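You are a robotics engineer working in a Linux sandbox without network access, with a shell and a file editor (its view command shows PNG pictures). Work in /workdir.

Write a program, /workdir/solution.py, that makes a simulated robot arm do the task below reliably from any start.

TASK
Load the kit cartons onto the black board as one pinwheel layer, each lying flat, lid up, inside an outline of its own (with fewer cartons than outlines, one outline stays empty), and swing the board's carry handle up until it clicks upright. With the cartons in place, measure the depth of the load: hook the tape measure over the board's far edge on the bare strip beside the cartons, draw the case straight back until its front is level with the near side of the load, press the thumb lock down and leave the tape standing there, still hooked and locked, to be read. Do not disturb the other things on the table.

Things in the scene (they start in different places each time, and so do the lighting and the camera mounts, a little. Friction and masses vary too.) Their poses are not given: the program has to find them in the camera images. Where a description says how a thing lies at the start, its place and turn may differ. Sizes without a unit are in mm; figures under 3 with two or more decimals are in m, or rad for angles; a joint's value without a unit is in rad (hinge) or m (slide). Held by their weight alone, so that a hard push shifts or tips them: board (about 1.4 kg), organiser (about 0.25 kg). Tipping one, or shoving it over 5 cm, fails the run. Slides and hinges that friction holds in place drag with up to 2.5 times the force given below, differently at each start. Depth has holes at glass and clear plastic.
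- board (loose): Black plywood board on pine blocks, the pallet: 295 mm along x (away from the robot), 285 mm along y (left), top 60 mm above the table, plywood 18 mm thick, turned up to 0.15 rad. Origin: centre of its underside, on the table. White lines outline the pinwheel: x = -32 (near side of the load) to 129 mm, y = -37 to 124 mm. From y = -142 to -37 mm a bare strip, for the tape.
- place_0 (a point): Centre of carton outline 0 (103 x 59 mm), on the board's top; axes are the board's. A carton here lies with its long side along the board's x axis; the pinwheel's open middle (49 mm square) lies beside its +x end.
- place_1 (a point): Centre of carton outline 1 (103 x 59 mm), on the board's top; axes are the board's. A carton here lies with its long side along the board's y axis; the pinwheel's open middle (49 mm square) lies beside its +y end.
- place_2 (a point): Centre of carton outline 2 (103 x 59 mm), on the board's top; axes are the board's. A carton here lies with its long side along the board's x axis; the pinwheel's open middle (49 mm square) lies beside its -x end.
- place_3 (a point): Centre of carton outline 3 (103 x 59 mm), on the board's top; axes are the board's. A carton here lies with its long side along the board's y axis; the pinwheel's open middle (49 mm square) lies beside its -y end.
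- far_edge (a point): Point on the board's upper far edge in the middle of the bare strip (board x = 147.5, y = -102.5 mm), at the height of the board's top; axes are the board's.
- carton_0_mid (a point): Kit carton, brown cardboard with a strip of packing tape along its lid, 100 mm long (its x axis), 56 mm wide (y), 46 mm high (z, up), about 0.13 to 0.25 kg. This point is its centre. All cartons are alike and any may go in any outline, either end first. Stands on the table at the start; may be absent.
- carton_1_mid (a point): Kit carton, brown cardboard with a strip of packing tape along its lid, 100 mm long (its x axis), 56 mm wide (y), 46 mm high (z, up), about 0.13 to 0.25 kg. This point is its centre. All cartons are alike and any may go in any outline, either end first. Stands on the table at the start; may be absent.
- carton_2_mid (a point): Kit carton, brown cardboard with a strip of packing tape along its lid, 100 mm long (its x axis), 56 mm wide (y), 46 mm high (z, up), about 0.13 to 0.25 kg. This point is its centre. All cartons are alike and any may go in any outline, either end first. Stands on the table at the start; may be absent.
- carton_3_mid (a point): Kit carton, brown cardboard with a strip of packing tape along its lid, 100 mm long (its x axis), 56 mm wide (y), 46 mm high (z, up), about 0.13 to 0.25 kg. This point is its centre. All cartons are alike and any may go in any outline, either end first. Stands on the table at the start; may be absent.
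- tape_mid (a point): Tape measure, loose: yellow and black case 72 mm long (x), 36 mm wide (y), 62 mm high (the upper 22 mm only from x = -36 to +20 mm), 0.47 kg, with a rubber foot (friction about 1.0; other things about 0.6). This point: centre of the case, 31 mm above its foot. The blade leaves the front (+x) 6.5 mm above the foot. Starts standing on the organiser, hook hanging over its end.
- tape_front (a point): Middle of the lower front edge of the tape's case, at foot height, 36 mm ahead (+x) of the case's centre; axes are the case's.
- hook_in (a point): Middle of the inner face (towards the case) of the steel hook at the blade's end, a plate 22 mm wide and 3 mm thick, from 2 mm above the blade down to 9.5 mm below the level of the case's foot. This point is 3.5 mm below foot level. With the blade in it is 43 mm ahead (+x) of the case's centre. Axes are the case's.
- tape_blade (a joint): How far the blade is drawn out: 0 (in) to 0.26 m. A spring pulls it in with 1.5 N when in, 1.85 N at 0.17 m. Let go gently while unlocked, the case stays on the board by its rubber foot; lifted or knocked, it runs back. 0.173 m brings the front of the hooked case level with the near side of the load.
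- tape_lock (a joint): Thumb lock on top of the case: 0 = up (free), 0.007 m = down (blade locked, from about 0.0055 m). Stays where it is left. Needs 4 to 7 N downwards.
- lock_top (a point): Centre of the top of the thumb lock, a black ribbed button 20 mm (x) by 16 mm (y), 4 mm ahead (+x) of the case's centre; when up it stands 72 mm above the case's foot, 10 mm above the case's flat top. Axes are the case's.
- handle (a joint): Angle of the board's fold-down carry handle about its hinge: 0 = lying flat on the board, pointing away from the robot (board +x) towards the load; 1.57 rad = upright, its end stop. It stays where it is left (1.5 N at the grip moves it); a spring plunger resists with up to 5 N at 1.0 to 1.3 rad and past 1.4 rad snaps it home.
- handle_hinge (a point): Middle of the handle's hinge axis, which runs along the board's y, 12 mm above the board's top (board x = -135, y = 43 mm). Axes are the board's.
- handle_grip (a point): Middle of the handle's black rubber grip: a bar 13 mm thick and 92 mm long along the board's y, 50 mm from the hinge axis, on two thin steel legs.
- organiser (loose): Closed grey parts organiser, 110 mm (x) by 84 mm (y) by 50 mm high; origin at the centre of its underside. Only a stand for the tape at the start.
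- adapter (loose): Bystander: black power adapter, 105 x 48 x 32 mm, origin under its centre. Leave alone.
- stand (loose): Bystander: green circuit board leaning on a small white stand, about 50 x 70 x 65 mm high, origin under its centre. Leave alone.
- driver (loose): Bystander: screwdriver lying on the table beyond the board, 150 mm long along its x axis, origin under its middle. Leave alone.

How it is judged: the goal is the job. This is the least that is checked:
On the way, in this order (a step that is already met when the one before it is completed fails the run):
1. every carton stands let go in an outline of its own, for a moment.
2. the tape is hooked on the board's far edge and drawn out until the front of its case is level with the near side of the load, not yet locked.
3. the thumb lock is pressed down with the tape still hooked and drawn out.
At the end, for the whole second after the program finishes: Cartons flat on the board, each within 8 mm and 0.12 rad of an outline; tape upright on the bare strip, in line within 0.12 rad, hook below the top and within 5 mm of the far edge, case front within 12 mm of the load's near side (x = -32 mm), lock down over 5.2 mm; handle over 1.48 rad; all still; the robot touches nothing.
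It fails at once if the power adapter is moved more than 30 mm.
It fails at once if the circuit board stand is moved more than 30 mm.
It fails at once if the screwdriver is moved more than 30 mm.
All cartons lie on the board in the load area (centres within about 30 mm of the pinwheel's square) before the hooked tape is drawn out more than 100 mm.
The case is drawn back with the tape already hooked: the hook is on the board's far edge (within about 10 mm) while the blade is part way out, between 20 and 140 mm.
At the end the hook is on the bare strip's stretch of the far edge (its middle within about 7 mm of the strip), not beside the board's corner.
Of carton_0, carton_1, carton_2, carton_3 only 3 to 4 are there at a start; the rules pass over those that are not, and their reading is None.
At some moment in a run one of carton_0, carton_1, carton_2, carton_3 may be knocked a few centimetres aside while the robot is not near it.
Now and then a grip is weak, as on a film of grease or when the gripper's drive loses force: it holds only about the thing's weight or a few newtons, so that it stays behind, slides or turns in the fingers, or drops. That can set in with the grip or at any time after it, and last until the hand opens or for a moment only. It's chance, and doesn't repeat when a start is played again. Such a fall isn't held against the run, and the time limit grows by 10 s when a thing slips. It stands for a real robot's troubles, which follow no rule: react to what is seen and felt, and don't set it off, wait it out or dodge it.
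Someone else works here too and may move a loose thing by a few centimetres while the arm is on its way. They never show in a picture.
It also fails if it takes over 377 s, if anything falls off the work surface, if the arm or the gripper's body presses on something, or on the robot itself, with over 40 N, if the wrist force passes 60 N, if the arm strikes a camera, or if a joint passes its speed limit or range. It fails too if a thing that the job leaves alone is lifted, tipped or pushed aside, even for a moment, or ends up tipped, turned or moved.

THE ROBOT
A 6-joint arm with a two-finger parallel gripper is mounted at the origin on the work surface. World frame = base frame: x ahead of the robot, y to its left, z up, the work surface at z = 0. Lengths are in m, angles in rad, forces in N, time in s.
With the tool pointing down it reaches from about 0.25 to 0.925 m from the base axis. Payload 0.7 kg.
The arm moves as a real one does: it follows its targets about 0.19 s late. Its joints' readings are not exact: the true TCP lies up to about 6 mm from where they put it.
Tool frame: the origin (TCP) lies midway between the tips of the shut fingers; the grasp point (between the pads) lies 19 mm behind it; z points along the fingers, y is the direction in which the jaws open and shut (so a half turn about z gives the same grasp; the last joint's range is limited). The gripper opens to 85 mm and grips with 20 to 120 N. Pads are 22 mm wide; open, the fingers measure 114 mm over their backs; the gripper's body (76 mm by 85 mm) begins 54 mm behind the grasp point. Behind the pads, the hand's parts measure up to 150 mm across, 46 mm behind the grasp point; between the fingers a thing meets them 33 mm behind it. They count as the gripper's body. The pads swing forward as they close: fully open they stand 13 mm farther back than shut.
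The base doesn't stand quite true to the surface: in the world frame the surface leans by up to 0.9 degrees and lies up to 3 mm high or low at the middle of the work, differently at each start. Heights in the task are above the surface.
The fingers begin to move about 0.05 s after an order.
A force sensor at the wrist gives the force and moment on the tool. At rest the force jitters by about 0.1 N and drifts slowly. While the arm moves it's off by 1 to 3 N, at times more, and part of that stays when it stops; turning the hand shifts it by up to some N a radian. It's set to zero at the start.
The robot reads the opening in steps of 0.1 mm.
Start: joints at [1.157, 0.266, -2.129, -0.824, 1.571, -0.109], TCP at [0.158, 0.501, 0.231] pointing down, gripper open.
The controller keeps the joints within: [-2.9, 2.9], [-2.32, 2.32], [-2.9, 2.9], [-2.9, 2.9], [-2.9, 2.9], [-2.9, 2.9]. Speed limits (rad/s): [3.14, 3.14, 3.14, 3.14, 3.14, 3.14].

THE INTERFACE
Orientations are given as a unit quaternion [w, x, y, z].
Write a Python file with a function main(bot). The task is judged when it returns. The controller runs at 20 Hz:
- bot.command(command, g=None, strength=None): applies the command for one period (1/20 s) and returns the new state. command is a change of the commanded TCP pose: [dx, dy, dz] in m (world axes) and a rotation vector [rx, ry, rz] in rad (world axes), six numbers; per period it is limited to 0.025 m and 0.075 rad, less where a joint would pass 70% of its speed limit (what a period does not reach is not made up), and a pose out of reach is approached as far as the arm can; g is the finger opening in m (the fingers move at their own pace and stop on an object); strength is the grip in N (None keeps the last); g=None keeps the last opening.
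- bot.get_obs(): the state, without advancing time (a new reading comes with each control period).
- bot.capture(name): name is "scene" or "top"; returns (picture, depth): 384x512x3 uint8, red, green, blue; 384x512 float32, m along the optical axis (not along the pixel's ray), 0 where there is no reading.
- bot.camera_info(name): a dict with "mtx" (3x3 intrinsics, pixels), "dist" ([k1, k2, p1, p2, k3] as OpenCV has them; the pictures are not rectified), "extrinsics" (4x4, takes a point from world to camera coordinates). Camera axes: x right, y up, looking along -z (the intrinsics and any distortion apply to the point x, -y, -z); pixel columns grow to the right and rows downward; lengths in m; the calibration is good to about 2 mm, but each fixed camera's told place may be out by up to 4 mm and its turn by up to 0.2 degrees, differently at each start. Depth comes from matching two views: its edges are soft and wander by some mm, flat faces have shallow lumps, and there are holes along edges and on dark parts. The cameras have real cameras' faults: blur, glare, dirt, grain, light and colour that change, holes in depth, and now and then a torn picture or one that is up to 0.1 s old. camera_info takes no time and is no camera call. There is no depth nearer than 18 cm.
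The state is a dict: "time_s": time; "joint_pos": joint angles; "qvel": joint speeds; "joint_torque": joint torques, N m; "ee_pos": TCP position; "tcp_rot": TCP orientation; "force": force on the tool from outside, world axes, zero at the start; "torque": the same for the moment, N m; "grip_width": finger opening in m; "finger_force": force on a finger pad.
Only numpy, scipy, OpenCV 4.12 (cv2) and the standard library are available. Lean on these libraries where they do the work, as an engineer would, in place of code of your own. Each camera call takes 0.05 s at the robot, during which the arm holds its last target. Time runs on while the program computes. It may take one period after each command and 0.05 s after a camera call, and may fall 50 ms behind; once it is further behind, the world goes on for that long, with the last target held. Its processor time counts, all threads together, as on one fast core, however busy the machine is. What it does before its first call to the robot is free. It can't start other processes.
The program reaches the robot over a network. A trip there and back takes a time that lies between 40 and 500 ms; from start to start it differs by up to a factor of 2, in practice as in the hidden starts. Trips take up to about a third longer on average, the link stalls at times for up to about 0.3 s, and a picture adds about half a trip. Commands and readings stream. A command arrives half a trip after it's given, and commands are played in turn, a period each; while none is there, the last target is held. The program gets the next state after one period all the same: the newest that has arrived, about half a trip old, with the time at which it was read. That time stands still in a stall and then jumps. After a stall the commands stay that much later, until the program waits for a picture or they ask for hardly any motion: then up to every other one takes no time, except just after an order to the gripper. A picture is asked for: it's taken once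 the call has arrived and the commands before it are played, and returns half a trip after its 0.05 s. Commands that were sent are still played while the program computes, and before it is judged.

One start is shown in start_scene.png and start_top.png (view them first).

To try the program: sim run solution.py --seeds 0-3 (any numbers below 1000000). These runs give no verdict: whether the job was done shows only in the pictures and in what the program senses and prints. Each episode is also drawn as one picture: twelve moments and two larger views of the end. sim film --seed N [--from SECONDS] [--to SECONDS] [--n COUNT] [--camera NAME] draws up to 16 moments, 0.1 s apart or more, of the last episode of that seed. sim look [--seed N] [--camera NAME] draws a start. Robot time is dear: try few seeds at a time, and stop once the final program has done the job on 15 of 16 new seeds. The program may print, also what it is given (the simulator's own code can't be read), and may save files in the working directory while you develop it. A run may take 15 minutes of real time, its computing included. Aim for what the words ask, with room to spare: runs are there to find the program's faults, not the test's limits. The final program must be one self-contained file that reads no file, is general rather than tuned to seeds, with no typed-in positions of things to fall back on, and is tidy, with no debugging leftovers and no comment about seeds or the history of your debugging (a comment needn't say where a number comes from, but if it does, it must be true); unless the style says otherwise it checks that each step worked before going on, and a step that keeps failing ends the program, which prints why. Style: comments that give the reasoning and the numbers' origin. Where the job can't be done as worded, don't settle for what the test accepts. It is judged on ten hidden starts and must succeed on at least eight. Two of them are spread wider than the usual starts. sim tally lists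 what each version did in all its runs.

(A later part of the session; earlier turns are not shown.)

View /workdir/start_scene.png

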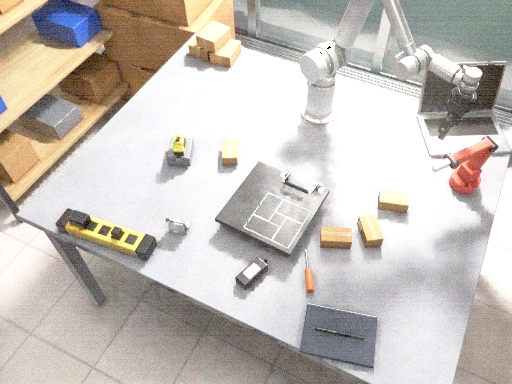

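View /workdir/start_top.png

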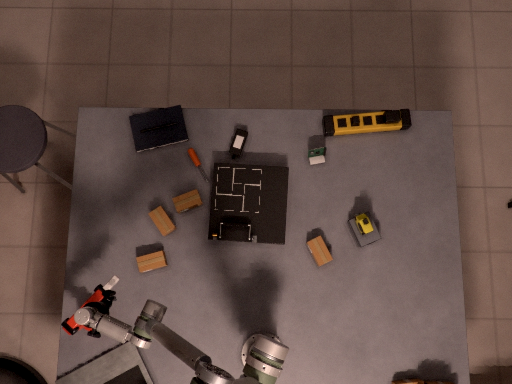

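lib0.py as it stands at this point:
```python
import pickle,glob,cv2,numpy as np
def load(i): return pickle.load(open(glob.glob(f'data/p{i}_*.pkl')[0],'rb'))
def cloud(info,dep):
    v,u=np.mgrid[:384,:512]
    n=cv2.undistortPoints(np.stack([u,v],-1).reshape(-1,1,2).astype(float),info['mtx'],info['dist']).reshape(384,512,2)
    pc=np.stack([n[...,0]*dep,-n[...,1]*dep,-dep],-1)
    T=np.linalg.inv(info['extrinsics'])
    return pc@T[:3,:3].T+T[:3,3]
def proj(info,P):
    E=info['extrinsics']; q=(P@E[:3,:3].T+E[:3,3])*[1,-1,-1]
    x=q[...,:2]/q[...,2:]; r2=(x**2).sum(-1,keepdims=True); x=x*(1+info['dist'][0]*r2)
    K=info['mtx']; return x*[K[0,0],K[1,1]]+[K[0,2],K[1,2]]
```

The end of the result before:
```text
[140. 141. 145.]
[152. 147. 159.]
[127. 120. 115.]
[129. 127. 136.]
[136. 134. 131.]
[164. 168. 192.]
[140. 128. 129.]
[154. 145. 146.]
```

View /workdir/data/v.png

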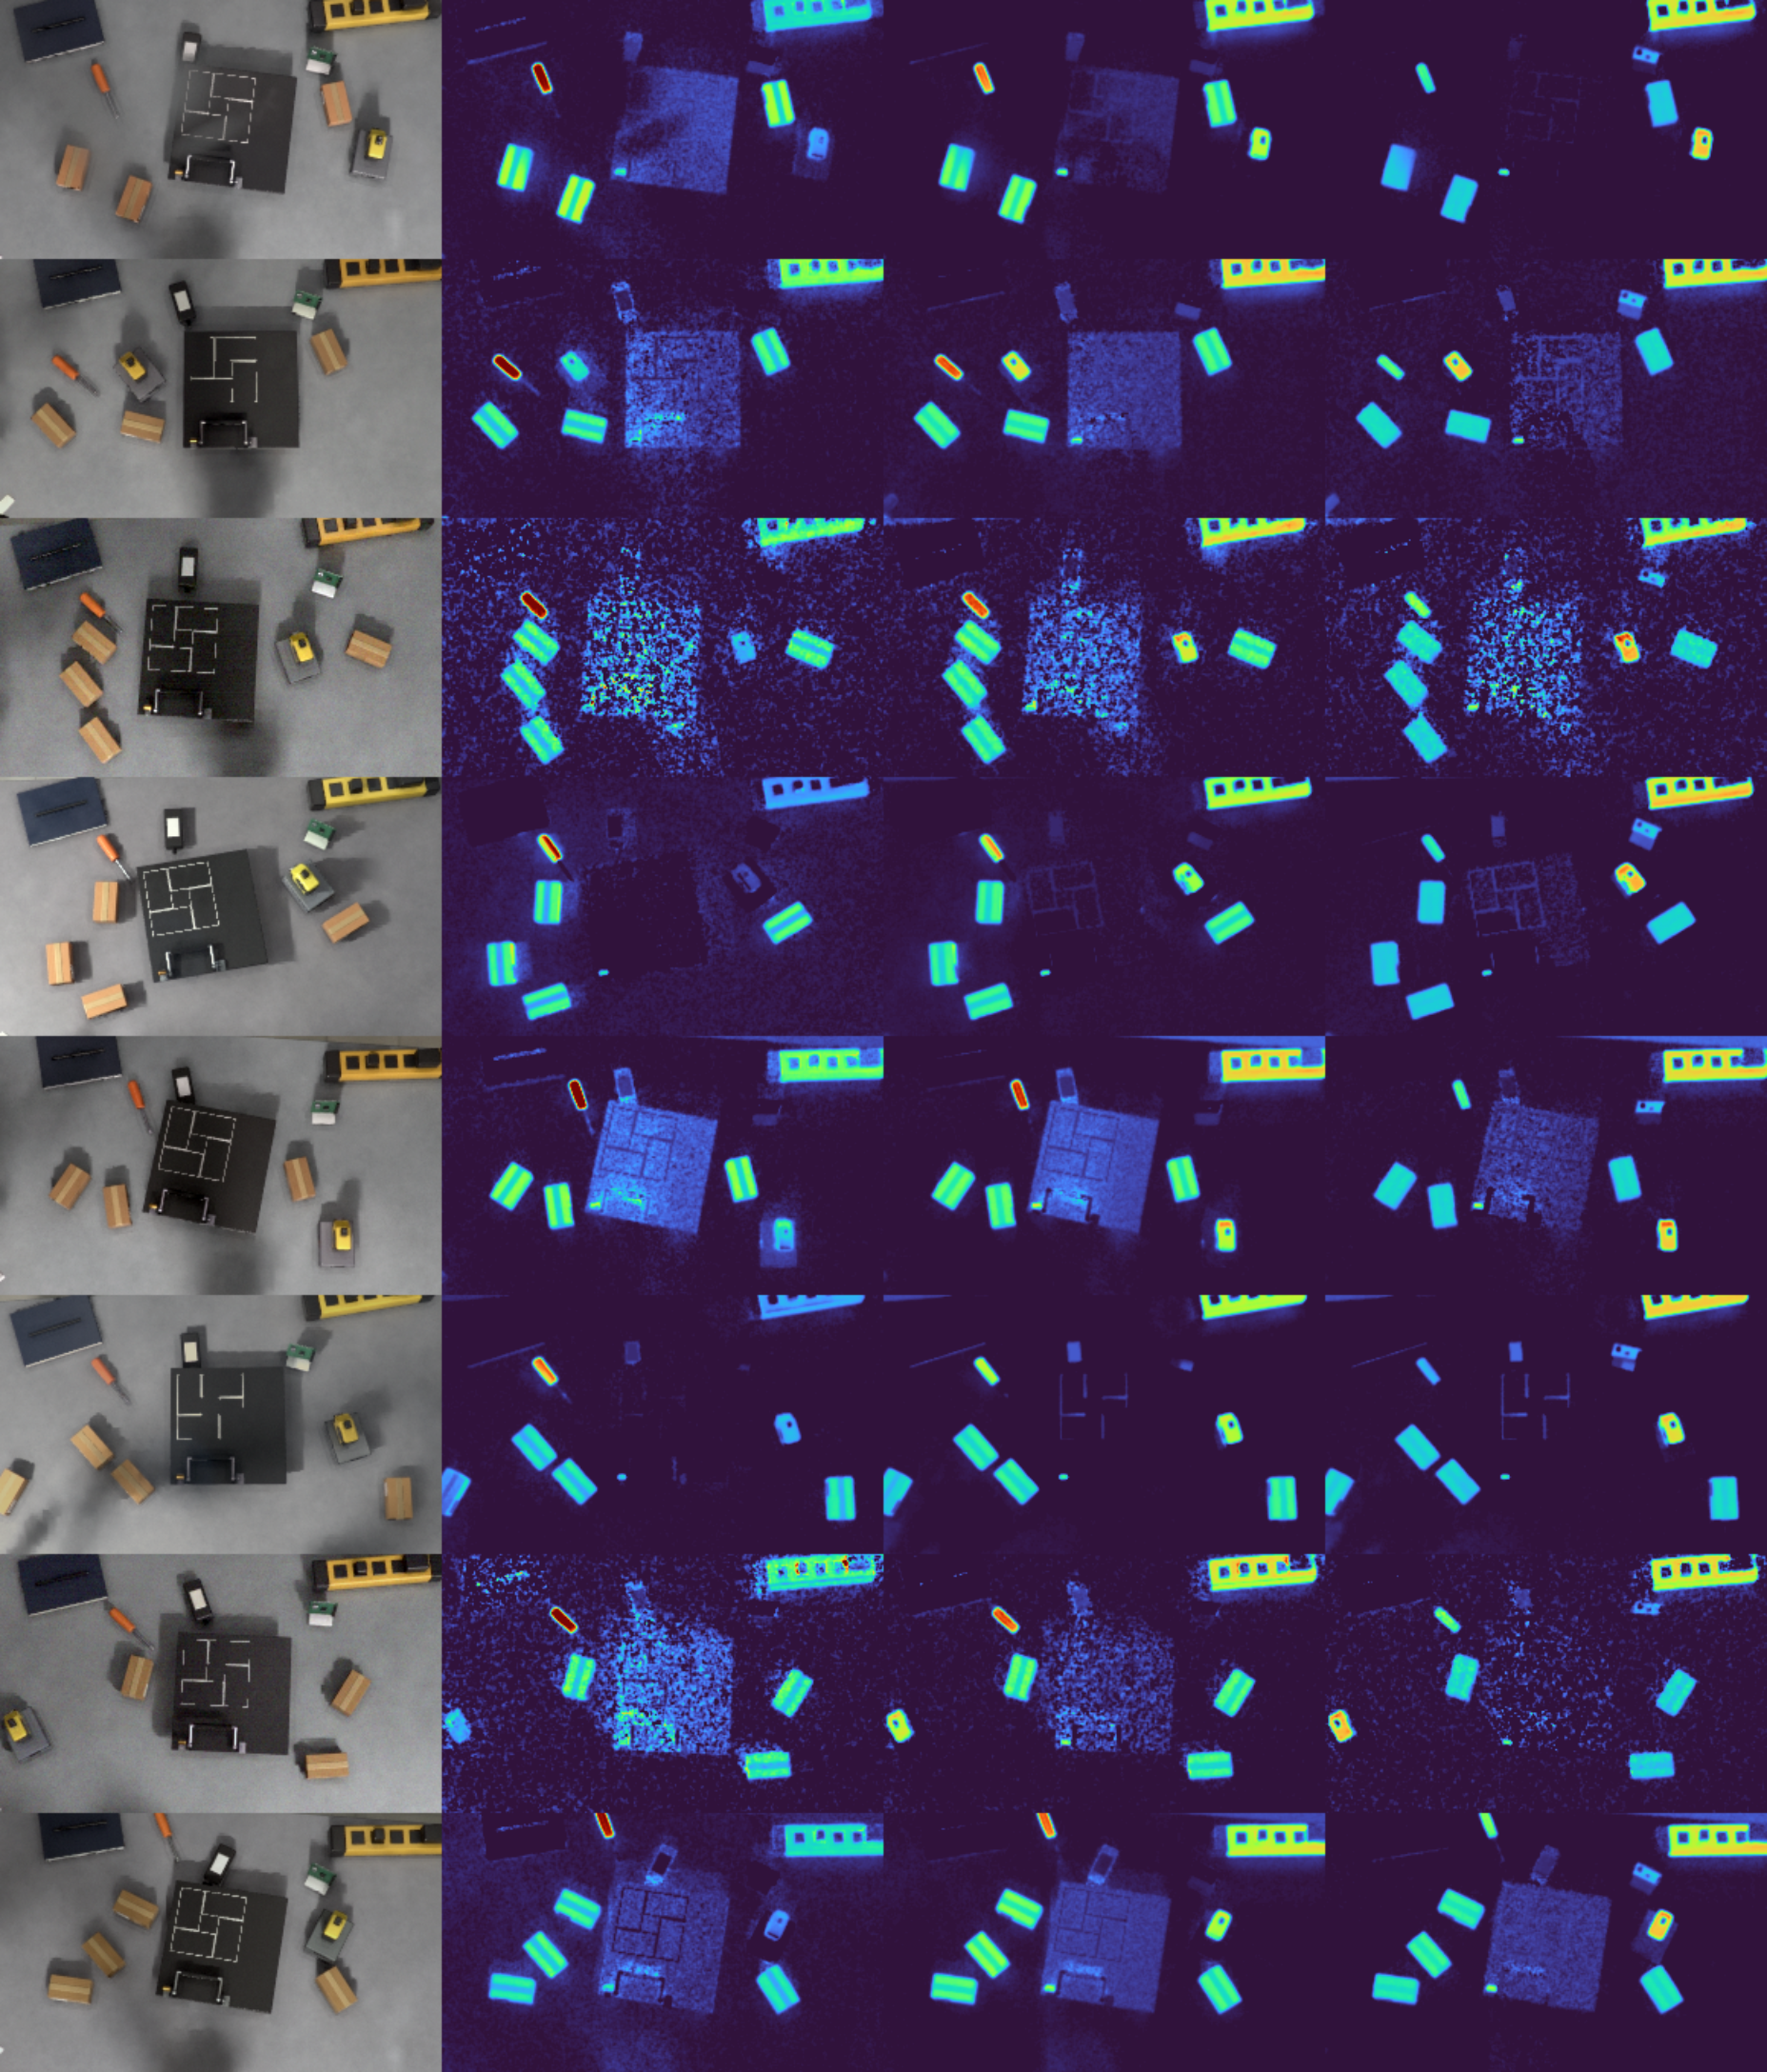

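```bash
cd /workdir; cat > part1.py <<'E'
"""Load the cartons as a pinwheel, raise the handle, and measure the load with the tape.

The program is one loop: park the arm, look, and do the first thing that is still
undone. So the look after each action is its check, and a slip, a knock or a moved
thing needs no code path of its own: it is seen as work that is left.

Everything is planned in the "table frame": the world frame as the top camera sees it,
levelled so that the table is z = 0. Its offset from the arm's own readings is measured
in the run: in height by touching the board, sideways from where the cartons land.
A pose is an array (x, y, yaw). Units are m, rad, N and s.
"""
import itertools
from dataclasses import dataclass

import cv2
import numpy as np
from scipy import ndimage, optimize, special
from scipy.spatial.transform import Rotation

# ---------------------------------------------------------------- sizes from the task
BOARD_HALF = np.array([0.1475, 0.1425])
BOARD_TOP, PLYWOOD = 0.060, 0.018
CARTON = np.array([0.100, 0.056, 0.046])
LOAD_NEAR = -0.032
LOAD_MIDDLE = np.array([0.0485, 0.0435])   # middle of x = -32..129, y = -37..124 mm
# The 161 mm square less half a carton puts the centres 30.5 and 52.5 mm from the middle.
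# Each outline's x axis points to the end that lies beside the open middle.
OUTLINES = [np.r_[LOAD_MIDDLE + offset, k * np.pi / 2] for k, offset in enumerate(
    [(-0.0305, -0.0525), (0.0525, -0.0305), (0.0305, 0.0525), (-0.0525, 0.0305)])]
STRIP_Y = -0.1025
TAPE = np.array([0.072, 0.036, 0.062])
HOOK_AHEAD, HOOK_DROP = 0.043, 0.0095
LOCK_AHEAD, LOCK_UP, LOCK_DOWN = 0.004, 0.072, 0.065
ORGANISER_TOP = 0.050
HINGE = np.array([-0.135, 0.043, BOARD_TOP + 0.012])
HANDLE_ARM, HANDLE_BAR = 0.050, 0.013
FULL_OPEN = 0.085
TIME_LIMIT = 377.0

# ---------------------------------------------------------------- the workplace
WORK_MIDDLE = np.array([0.55, 0.0, 0.0])   # only the pivot for levelling, not a thing's place
REACH = (0.27, 0.92)                       # just inside the arm's 0.25 to 0.925 m
PARK = np.array([0.28, 0.0, 0.20])         # close to the base, where it hides nothing


class GiveUp(Exception):
    """A step keeps failing; the message says which."""


# ================================================================ plane geometry
def wrap(angle, period=2 * np.pi):
    return (angle + period / 2) % period - period / 2


def axes(yaw):
    """Columns: the x and y axes of a frame turned by yaw."""
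    c, s = np.cos(yaw), np.sin(yaw)
    return np.array([[c, -s], [s, c]])


def placed(pose, points):
    """Points given in the frame `pose`, in the table frame. Heights pass through."""
    out = np.array(points, float)
    out[..., :2] = out[..., :2] @ axes(pose[2]).T + pose[:2]
    return out


def local(pose, points):
    """The inverse of placed()."""
    out = np.array(points, float)
    out[..., :2] = (out[..., :2] - pose[:2]) @ axes(pose[2])
    return out


def compose(pose, other):
    return np.r_[placed(pose, other[:2]), pose[2] + other[2]]


def relative(pose, other):
    return np.r_[local(pose, other[:2]), wrap(other[2] - pose[2])]


def within(pose, points, half):
    """Which points lie in the rectangle of half sizes `half` about `pose`."""
    return (np.abs(local(pose, points)[..., :2]) < half).all(-1)


def prism(profile, width):
    """Faces of a convex solid, anticlockwise from outside, from its anticlockwise x-z profile."""
    right = np.array([(x, -width / 2, z) for x, z in profile])
    left = right + [0, width, 0]
    return [right, left[::-1]] + [np.array([right[i], right[i - 1], left[i - 1], left[i]])
                                  for i in range(len(profile))]


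def box(x0, x1, width, z0, z1):
    return prism([(x0, z0), (x1, z0), (x1, z1), (x0, z1)], width)


CARTON_FACES = box(-0.050, 0.050, 0.056, 0, 0.046)
# The case, whose front slopes from the task's two given corners, and the black button.
TAPE_FACES = prism([(-0.036, 0), (0.036, 0), (0.036, 0.040), (0.020, 0.062), (-0.036, 0.062)],
                   0.036) + box(-0.006, 0.014, 0.016, 0.062, LOCK_UP)


# ================================================================ cameras
class Camera:
    """A camera whose pose is levelled on the table it sees."""

    def __init__(self, bot, name):
        info = bot.camera_info(name)
        self.bot, self.name = bot, name
        self.mtx, self.dist = np.array(info["mtx"], float), np.array(info["dist"], float)
        to_world = np.linalg.inv(info["extrinsics"])
        self.rot = to_world[:3, :3] * [1, -1, -1]          # to OpenCV's camera axes
        self.pos = to_world[:3, 3].copy()
        self.pixels = np.stack(np.meshgrid(np.arange(512.0), np.arange(384.0)), -1)
        flat = cv2.undistortPoints(self.pixels.reshape(-1, 1, 2), self.mtx, self.dist)
        self.rays = np.dstack([flat.reshape(384, 512, 2), np.ones((384, 512))])
        self.plane = None

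    def points(self, depth):
        return (self.rays * depth[..., None]) @ self.rot.T + self.pos

    def project(self, points):
        q = (points - self.pos) @ self.rot
        n = q[..., :2] / q[..., 2:]
        r2 = (n ** 2).sum(-1, keepdims=True)
        n = n * (1 + r2 * (self.dist[0] + r2 * self.dist[1]))    # these lenses are radial only
        return n * np.diag(self.mtx)[:2] + self.mtx[:2, 2]

    def level(self, depth):
        """Fit the table as z = a x + b y + c about WORK_MIDDLE, and make it z = 0."""
        p = self.points(depth)[depth > 0] - WORK_MIDDLE
        p = p[(np.abs(p) < [0.35, 0.6, 0.035]).all(1)]
        design = np.c_[p[:, :2], np.ones(len(p))]
        keep = np.ones(len(p), bool)
        for band in (0.015, 0.008, 0.006, 0.006):           # down to twice the depth noise
            self.plane = np.linalg.lstsq(design[keep], p[keep, 2], rcond=None)[0]
            keep = np.abs(p[:, 2] - design @ self.plane) < band
        undo = lean(self.plane).inv().as_matrix()
        self.rot = undo @ self.rot
        self.pos = undo @ (self.pos - WORK_MIDDLE - [0, 0, self.plane[2]]) + WORK_MIDDLE

    def view(self, frames=3):
        """The median of three frames outvotes a torn one and lessens the grain."""
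        shots = [self.bot.capture(self.name) for _ in range(frames)]
        depths = np.array([s[1] for s in shots])
        read = depths > 0
        depth = np.where(read.all(0), np.median(depths, axis=0),
                         depths.sum(0) / np.maximum(read.sum(0), 1))
        if self.plane is None:
            self.level(depth)
        return View(self, np.median([s[0] for s in shots], axis=0), depth)


def lean(plane):
    """The rotation that takes the vertical to the plane's normal (small angles)."""
    return Rotation.from_rotvec([plane[1], -plane[0], 0])


class View:
    """One camera's picture, with a table-frame point and colour measures for each pixel."""

    def __init__(self, camera, rgb, depth):
        self.camera = camera
        self.read = depth > 0
        nearest = ndimage.distance_transform_edt(~self.read, return_distances=False,
                                                 return_indices=True)
        self.xyz = camera.points(cv2.medianBlur(depth[tuple(nearest)].astype(np.float32), 3))
        self.height = self.xyz[..., 2]
        radius = np.hypot(self.xyz[..., 0], self.xyz[..., 1])
        self.work = (radius > REACH[0]) & (radius < REACH[1]) & (self.xyz[..., 0] > 0.22)
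        # The table is grey, so dividing by its colour removes the light's tint and level.
        table = self.work & (np.abs(self.height) < 0.006)
        rgb = (rgb / np.median(rgb[table], axis=0)).astype(np.float32)
        self.bright = rgb.mean(2)
        # Red less blue is near 0 for table, board, white lines and shadows alike, and it
        # mixes linearly at an edge, which makes it the measure to fit outlines to.
        self.warm = rgb[..., 0] - rgb[..., 2]
        r, g, b = cv2.split(cv2.GaussianBlur(rgb, (0, 0), 0.8))
        total = r + g + b + 0.3                   # 0.3 keeps grain on black from being colour
        # In sample pictures (g - b) / total was about 0.1 on cartons and 0.22 on the tape.
        self.yellow = (g - b) / total > 0.16
        self.brown = ((r - b) / total > 0.09) & (r - b > 0.12) & ~self.yellow

    def sample(self, image, points):
        """`image` at the pixels where the table-frame points appear."""
        uv = self.camera.project(points)
        return ndimage.map_coordinates(image, [uv[..., 1], uv[..., 0]], order=1,
                                       mode="nearest", output=float)

    def facing(self, faces, pose, base):
        """Pixel polygons of the faces that are turned to the camera."""
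        polygons = []
        for face in faces:
            corners = placed(pose, face) + [0, 0, base]
            normal = np.cross(corners[1] - corners[0], corners[2] - corners[1])
            if normal @ (self.camera.pos - corners[0]) > 0:
                polygons.append(self.camera.project(corners))
        return polygons

    def silhouette(self, faces, pose, base, grow):
        """Mask of the pixels within `grow` pixels of a solid."""
        corners = self.camera.project(placed(pose, np.vstack(faces)) + [0, 0, base])
        mask = np.zeros(self.height.shape, np.uint8)
        cv2.fillConvexPoly(mask, cv2.convexHull(np.int32(corners * 16)), 1, shift=4)
        return cv2.dilate(mask, np.ones((2 * grow + 1,) * 2, np.uint8)) > 0


# ================================================================ finding things
def best_rectangle(points, size, yaws, cell=0.004):
    """The pose of the rectangle that the points fill best, with few just outside it.

    Returns the pose and the filled share. A cell is about one pixel's footprint.
    """
    origin = points[:, :2].min(0) - 0.03
    cells = np.round((points[:, :2] - origin) / cell).astype(int)
    grid = np.zeros(cells.max(0) + 9, np.float32)
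    grid[tuple(cells.T)] = 1
    grid = cv2.morphologyEx(grid, cv2.MORPH_CLOSE, np.ones((3, 3)))
    n = int(np.hypot(*size) / 2 / cell) + 4
    offsets = np.stack(np.mgrid[-n:n + 1, -n:n + 1], -1) * cell
    best = (-np.inf, None, 0)
    for yaw in yaws:
        outside = (np.abs(offsets @ axes(yaw)) - np.array(size) / 2).max(-1)
        inner = np.clip(0.5 - outside / cell, 0, 1)
        rim = np.clip(0.5 - (outside - 2 * cell) / cell, 0, 1) - inner
        score = cv2.filter2D(grid, -1, (inner - 0.7 * rim) / inner.sum(),
                             borderType=cv2.BORDER_CONSTANT)
        peak = np.unravel_index(score.argmax(), score.shape)
        if score[peak] > best[0]:
            best = (score[peak], np.r_[origin + np.array(peak) * cell, yaw])
    return best[1], best[0]


def fit_solid(views, faces, pose, base, others=()):
    """Refine a coloured solid's pose by drawing it and comparing with the pictures.

    Each face gets a level of its own by linear least squares, so the lighting need not be
    known. `others` are (faces, pose, base) of neighbours, whose pixels are left out.
    Returns the pose and the share of the pictures' variation that stays unexplained.
    """
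    patches = []
    for view in views:
        mask = view.silhouette(faces, pose, base, 4)
        for other in others:
            mask &= ~view.silhouette(*other, 1)
        if mask.sum() > 100:
            values = view.warm[mask]
            patches.append((view, view.camera.pixels[mask], values / (values.std() + 0.02)))
    if not patches:
        return pose, 1.0

    def misfit(step):
        errors = []
        for view, pixels, values in patches:
            columns = [np.ones(len(pixels))]
            for polygon in view.facing(faces, pose + step, base):
                edges = np.roll(polygon, -1, 0) - polygon
                inward = edges[:, ::-1] * [1, -1] / np.linalg.norm(edges, axis=1)[:, None]
                depth = pixels @ inward.T - (polygon * inward).sum(1)
                cover = special.ndtr(depth / 0.7)            # the lenses blur by about 0.7 px
                if len(polygon) == 4:      # this form also holds for a face thinner than the blur
                    cover = np.maximum(cover[:, :2] + cover[:, 2:] - 1, 0)
                columns.append(cover.prod(1))
            design = np.array(columns).T
            levels = np.linalg.solve(design.T @ design + 0.05 * np.eye(len(columns)),
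                                     design.T @ values)
            errors.append(design @ levels - values)
        return np.concatenate(errors)

    fit = optimize.least_squares(misfit, np.zeros(3), x_scale=[0.002, 0.002, 0.04],
                                 loss="soft_l1", f_scale=0.4, ftol=1e-3, max_nfev=20)
    return pose + fit.x, np.mean(fit.fun ** 2)


def find_board(view, guess=None):
    """The board's pose: roughly from depth, then from its edges and the white lines."""
    if guess is None:
        p = view.xyz[view.work & (view.height > 0.054) & (view.height < 0.135)]
        if len(p) < 1000:
            raise GiveUp("the board is not to be seen")
        guess, filled = best_rectangle(p, 2 * BOARD_HALF, np.arange(-0.4, 0.41, 0.025))
        if filled < 0.6:
            raise GiveUp("nothing in the picture has the board's shape")
    along = np.linspace(-0.92, 0.92, 60)[:, None]
    edge, outward = [], []
    for normal in np.array([(1, 0), (0, 1), (-1, 0), (0, -1)]):
        # Where the camera sees the plywood's side, the dark area ends at its lower edge.
        side_seen = normal @ (local(guess, view.camera.pos)[:2] - normal * BOARD_HALF) > 0
        xy = (normal + along * normal[::-1]) * BOARD_HALF
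        edge.append(np.c_[xy, np.full(len(xy), BOARD_TOP - PLYWOOD * side_seen)])
        outward.append(np.tile(np.r_[normal, 0] * 0.003, (len(xy), 1)))
    edge, outward = np.vstack(edge), np.vstack(outward)
    ring = np.vstack([np.c_[along * 0.0515, np.full_like(along, s * 0.0295)] for s in (-1, 1)]
                     + [np.c_[np.full((30, 1), s * 0.0515), along[::2] * 0.0295] for s in (-1, 1)])
    lines = np.vstack([placed(outline, ring) for outline in OUTLINES])
    lines = np.c_[lines, np.full(len(lines), BOARD_TOP)]
    # The lines count only while the board is bare; half hidden, they would bias the fit.
    bare = np.mean(view.sample(view.height, placed(guess, lines)) > BOARD_TOP + 0.02) < 0.05
    edge_free = view.sample(view.height, placed(guess, edge - outward)) < BOARD_TOP + 0.008
    edge, outward = edge[edge_free], outward[edge_free]
    tone = cv2.GaussianBlur(view.bright, (0, 0), 0.7)

    def cost(step):
        pose = guess + step * [0.003, 0.003, 0.02]
        rise = (view.sample(tone, placed(pose, edge + outward))
                - view.sample(tone, placed(pose, edge - outward)))
        return -np.tanh(rise / 0.4).mean() - 2 * bare * view.sample(tone, placed(pose, lines)).mean()

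    fit = optimize.minimize(cost, np.zeros(3), method="Nelder-Mead", options={
        "initial_simplex": np.vstack([np.zeros(3), np.eye(3)]), "xatol": 0.02, "fatol": 1e-4})
    return guess + fit.x * [0.003, 0.003, 0.02]


@dataclass
class Thing:
    pose: np.ndarray
    base: float            # height of its underside
    level: bool            # stands flat, the right way up, on a known surface


def top_face(view, pose, half, mask):
    """Height and slope of the plane through the `mask` points inside a rectangle."""
    p = view.xyz[mask]
    p = local(pose, p[within(pose, p, half)])
    if len(p) < 12:
        return 0.0, np.zeros(2)
    plane = np.linalg.lstsq(np.c_[p[:, :2], np.ones(len(p))], p[:, 2], rcond=None)[0]
    return plane[2], plane[:2]


def find_cartons(views, board, tape):
    top = views[0]
    lids = top.work & top.brown & (top.height > 0.032) & (top.height < 0.17)
    if tape is not None:
        lids &= ~top.silhouette(TAPE_FACES, tape.pose, tape.base, 2)
    half = CARTON[:2] / 2
    poses = []
    # In the closed pinwheel the lids merge into one patch that could be split in many ways,
    # so the outlines are tried first.
    probe = np.stack(np.meshgrid(np.linspace(-0.046, 0.046, 16), np.linspace(-0.024, 0.024, 9),
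                                 BOARD_TOP + CARTON[2]), -1)
    on_board = lids & (np.abs(top.height - BOARD_TOP - CARTON[2]) < 0.02)
    for outline in OUTLINES:
        pose = compose(board, outline)
        if top.sample(on_board.astype(float), placed(pose, probe)).mean() > 0.85:
            poses.append(pose)
    labels, count = ndimage.label(cv2.dilate(lids.astype(np.uint8), np.ones((5, 5))))
    for label in np.flatnonzero(np.bincount(labels[lids], minlength=count + 1) > 100):
        p = top.xyz[lids & (labels == label)]
        while True:
            for pose in poses:
                p = p[~within(pose, p, half + 0.002)]
            if len(p) < 100:                       # a whole lid has about 400 pixels
                break
            pose, filled = best_rectangle(p, CARTON[:2], np.arange(0, np.pi, 0.07))
            if filled < 0.5:
                break
            poses.append(pose)

    cartons = []
    for pose in poses:
        height, slope = top_face(top, pose, half - 0.008, lids)
        floor = BOARD_TOP if within(board, pose[:2], BOARD_HALF) else 0.0
        level = abs(height - floor - CARTON[2]) < 0.0065 and (np.abs(slope) < [0.14, 0.25]).all()
        cartons.append(Thing(pose, floor if level else max(height - CARTON[2], 0.0), level))
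    solids = [] if tape is None else [(TAPE_FACES, tape.pose, tape.base)]
    for carton in cartons * 2:                     # twice, as the neighbours' masks improve
        if carton.level:
            others = [(CARTON_FACES, c.pose, c.base) for c in cartons if c is not carton]
            carton.pose, _ = fit_solid(views, CARTON_FACES, carton.pose, carton.base,
                                       others + solids)
    return cartons


def find_tape(views, board):
    """The tape is the highest yellow thing that is no longer than its case."""
    top = views[0]
    on_board = within(board, top.xyz, BOARD_HALF + 0.01)
    # 20 mm above what it stands on leaves out the blade and the handle's brass plunger.
    yellow = top.work & top.yellow & (top.height > 0.02 + BOARD_TOP * on_board)
    labels, count = ndimage.label(cv2.dilate(yellow.astype(np.uint8), np.ones((5, 5))))
    blobs = [top.xyz[yellow & (labels == k)] for k in range(1, count + 1)]
    blobs = [p for p in blobs if len(p) > 50 and np.ptp(p[:, :2], axis=0).max() < 0.11]
    if not blobs:
        return None
    p = max(blobs, key=lambda p: np.percentile(p[:, 2], 75))
    height = np.percentile(p[:, 2], 75)
    pose, _ = best_rectangle(p, TAPE[:2], np.arange(0, np.pi, 0.1))
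    floors = [BOARD_TOP] if within(board, pose[:2], BOARD_HALF) else [0.0, ORGANISER_TOP]
    floor = min(floors, key=lambda z: abs(height - TAPE[2] - z))
    level = abs(height - TAPE[2] - floor) < 0.012
    base = floor if level else max(height - TAPE[2], 0.0)
    # The button and the sloping front tell which end is which.
    pose, _ = min((fit_solid(views, TAPE_FACES, pose + [0, 0, turn], base) for turn in (0, np.pi)),
                  key=lambda fit: fit[1])
    pose, _ = fit_solid(views, TAPE_FACES, pose, base)
    return Thing(pose, base, level)

E
cat > t1.py <<'E'
from part1 import *
import part1, time
from lib0 import load
class B:
    def __init__(s,d): s.d=d; s.k=0
    def camera_info(s,n): return s.d['info'][n]
    def capture(s,n): s.k+=1; return s.d[n][s.k%5]
np.set_printoptions(precision=1,suppress=True,linewidth=200)
for i in range(8):
    b=B(load(i)); cams=[Camera(b,n) for n in('top','scene')]; t=time.time(); V=[c.view() for c in cams]; t1=time.time()
    bd=find_board(V[0]); b2=find_board(V[1]); t2=time.time()
    cams[1].pos[:2]+=bd[:2]-b2[:2]; V[1].xyz[...,:2]+=bd[:2]-b2[:2]
    tp=find_tape(V,bd); t3=time.time(); C=find_cartons(V,bd,tp); t4=time.time()
    print(i,'board',bd*1e3,(b2-bd)*1e3,'times',np.diff([t,t1,t2,t3,t4]).round(2)*100)
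    for F,c in [(TAPE_FACES,tp)]+[(CARTON_FACES,c) for c in C]:
        oth=[(CARTON_FACES,o.pose,o.base) for o in C if o is not c]+([] if c is tp else [(TAPE_FACES,tp.pose,tp.base)])
        f=[fit_solid([v],F,c.pose,c.base,oth) for v in V]
        print('   ',c.pose*1e3,c.base,c.level,[( (x[0]-c.pose)*1e3,round(float(x[1]),3)) for x in f], round(fit_solid(V,F,c.pose+[0,0,np.pi],c.base,oth)[1],3))
E
OMP_NUM_THREADS=1 python3 t1.py
```

```text
0 board [ 575.3  -26.  -148.1] [-7.5  2.2 -1.3] times [15. 23. 28. 19.]
    [ 523.6 -365.3 6104.4] 0.05 True [(array([ -2.6,  -0.6, -36.8]), 0.02), (array([ 2.7,  3.3, 47.8]), 0.066)] 0.231
    [ 638.1 -285.5  163. ] 0.0 True [(array([-0.1,  0.1, -4.1]), 0.025), (array([ 0.1, -0.1,  6.8]), 0.035)] 0.031
    [ 487.1  369.4 2892.5] 0.0 True [(array([-1.7,  0.8,  6.1]), 0.054), (array([ 1.1, -0.6, -6.7]), 0.031)] 0.045
    [ 407.5  219.9 2787.3] 0.0 True [(array([-0.6,  0.4, -8.1]), 0.025), (array([ 1.1, -0.5, 14.2]), 0.033)] 0.031
1 board [552.8 -20.   28.1] [ 1.5  3.5 -1. ] times [16. 22. 29. 22.]
    [598.  247.9 652.3] 0.05 True [(array([-2.7, -0.2, 38.3]), 0.033), (array([2.2, 0.1, 7.9]), 0.031)] 0.226
    [ 659.2 -242.5  422.9] 0.0 True [(array([-0.4, -0.2, -2.4]), 0.006), (array([0.7, 0.4, 3.5]), 0.016)] 0.012
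    [454.5 446.2 789.8] 0.0 True [(array([-0.1,  0.3,  2.7]), 0.005), (array([ 0.1, -0.3, -5.1]), 0.019)] 0.013
    [ 456.1  222.8 1353.7] 0.0 True [(array([-0.5, -0.1, -1.1]), 0.006), (array([0.7, 0.2, 3.9]), 0.023)] 0.017
2 board [ 548.8   61.3 -123.4] [-6.9  5.7 -0.6] times [15. 22. 19. 26.]
    [ 557.  -187.8  308.4] 0.05 True [(array([ -2. ,  -0.8, -25.5]), 0.032), (array([ 1.9,  0.6, 25.9]), 0.044)] 0.212
    [614.1 324.5 807.4] 0.0 True [(array([-0.2,  0. ,  5.5]), 0.03), (array([ 0.3, -0.1, -8.3]), 0.033)] 0.032
    [ 553.8 -367.2 1089.3] 0.0 True [(array([0.1, 0.1, 5.2]), 0.023), (array([-0.3, -0.3, -7.9]), 0.019)] 0.021
    [509.  359.8 638.3] 0.0 True [(array([0.1, 0.1, 6.4]), 0.024), (array([-0.2, -0.1, -9.7]), 0.03)] 0.028
    [368.  317.5 594.8] 0.0 True [(array([-0.5,  0.1,  3.4]), 0.024), (array([ 1. , -0. , -3.5]), 0.083)] 0.055
3 board [549.5  69.1 136.3] [ 5.2 -7.6  0.7] times [14. 25. 12. 25.]
    [ 625.5 -188.3  567.9] 0.05 True [(array([-1. ,  1.2, 43.7]), 0.055), (array([4.3, 1.6, 6.6]), 0.023)] 0.177
    [594.9 309.7 -75.4] 0.0 True [(array([-0.3, -0.5, 12.3]), 0.02), (array([  0.3,   0.4, -11.3]), 0.031)] 0.028
    [ 521.5 -292.8 2081.3] 0.0 True [(array([0.2, 0.5, 7.1]), 0.019), (array([ -0.5,  -0.9, -20.6]), 0.024)] 0.023
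    [442.2 425.1  81.3] 0.0 True [(array([-0.1, -1.2, -7.3]), 0.026), (array([0.1, 0.7, 5. ]), 0.03)] 0.032
    [ 345.   313.2 1871.3] 0.0 True [(array([ 0.5, -0.6, -3.1]), 0.022), (array([-0.8,  0.5, 12.1]), 0.029)] 0.027
4 board [ 571.6   47.5 -128.9] [1.2 3.1 5.4] times [14. 22. 20. 19.]
    [ 417.  -278.9  102.5] 0.05 True [(array([ -3.1,  -0.4, -26. ]), 0.024), (array([ 2.7,  0.4, 43. ]), 0.059)] 0.186
    [ 557.6 -179.3  293.3] 0.0 True [(array([-0.7,  0.3, -7.8]), 0.004), (array([ 0.9, -0.3, 11.5]), 0.015)] 0.012
    [ 500.2  398.1 2644.6] 0.0 True [(array([ 0.5,  0. , -1.4]), 0.005), (array([-0.8,  0.1,  1.1]), 0.023)] 0.016
    [457.9 273.8 236.2] 0.0 True [(array([ 0.4,  0. , -3.5]), 0.003), (array([-0.6, -0.1,  4.2]), 0.023)] 0.014
5 board [558.9  -9.2 -64.1] [ 1.9 -1.7  2.5] times [14. 23. 17. 25.]
    [ 523.8 -290.9  247.3] 0.05 True [(array([ -2. ,  -0.3, -25.2]), 0.038), (array([ 3.2,  0.2, 39.4]), 0.06)] 0.208
    [532.3 332.  661.6] 0.0 True [(array([ 0.4,  0.1, -2.8]), 0.02), (array([-0.8, -0.1,  3.4]), 0.034)] 0.029
    [438.5 235.2 659.3] 0.0 True [(array([0.3, 0.4, 2.4]), 0.033), (array([-0.2, -0.5, -3.6]), 0.041)] 0.038
    [ 436.1  547.8 2588.8] 0.0 True [(array([ 0.7,  0.4, -9.4]), 0.025), (array([-1.3, -0.1, 11.1]), 0.037)] 0.034
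    [ 350.4 -414.3 3069.5] 0.0 True [(array([-0.9,  0.7,  1.2]), 0.026), (array([ 1.5, -1.3,  0. ]), 0.044)] 0.04
6 board [553.2 -28.  -34.6] [5.1 1.6 3.8] times [15. 21. 27. 19.]
    [462.5 490.6 472.3] 0.05 True [(array([-2.8, -1.8, 20.3]), 0.036), (array([  1.4,   1.2, -24.4]), 0.06)] 0.232
    [ 593.9  211.6 2911.3] 0.0 True [(array([-0.1, -0.3, -4.7]), 0.022), (array([0.1, 0.3, 6.1]), 0.02)] 0.021
    [ 561.6 -324.5 2590.5] 0.0 True [(array([-0.4,  0.2, -3.4]), 0.017), (array([ 0.5, -0.1,  8. ]), 0.022)] 0.02
    [ 379.2 -260.2 1644.8] 0.0 True [(array([-0. , -0. ,  1.9]), 0.015), (array([ 0. ,  0. , -6.5]), 0.062)] 0.041
7 board [561.9  21.7 -80.8] [-3.2  4.4 -5.5] times [15. 20. 16. 26.]
    [ 629.8 -246.7 5912.6] 0.05 True [(array([ -2.3,   0.2, -28.2]), 0.016), (array([ 2.1,  1.6, 64.3]), 0.073)] 0.231
    [ 645.1  248.4 1181.6] 0.0 True [(array([-1. ,  0.3, -1.7]), 0.011), (array([ 0.9, -0.3,  6.4]), 0.017)] 0.017
    [521.1 317.2 801.7] 0.0 True [(array([-0.7, -0.1,  5. ]), 0.005), (array([ 1.4,  0. , -4.4]), 0.025)] 0.019
    [ 480.2 -266.7  625.5] 0.0 True [(array([0.1, 0.1, 0. ]), 0.004), (array([-0.5, -0.4,  0.5]), 0.019)] 0.011
    [ 428.5  388.5 1510.3] 0.0 True [(array([-0.9, -0.5, -2. ]), 0.008), (array([0.9, 0.4, 6.4]), 0.019)] 0.017
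```

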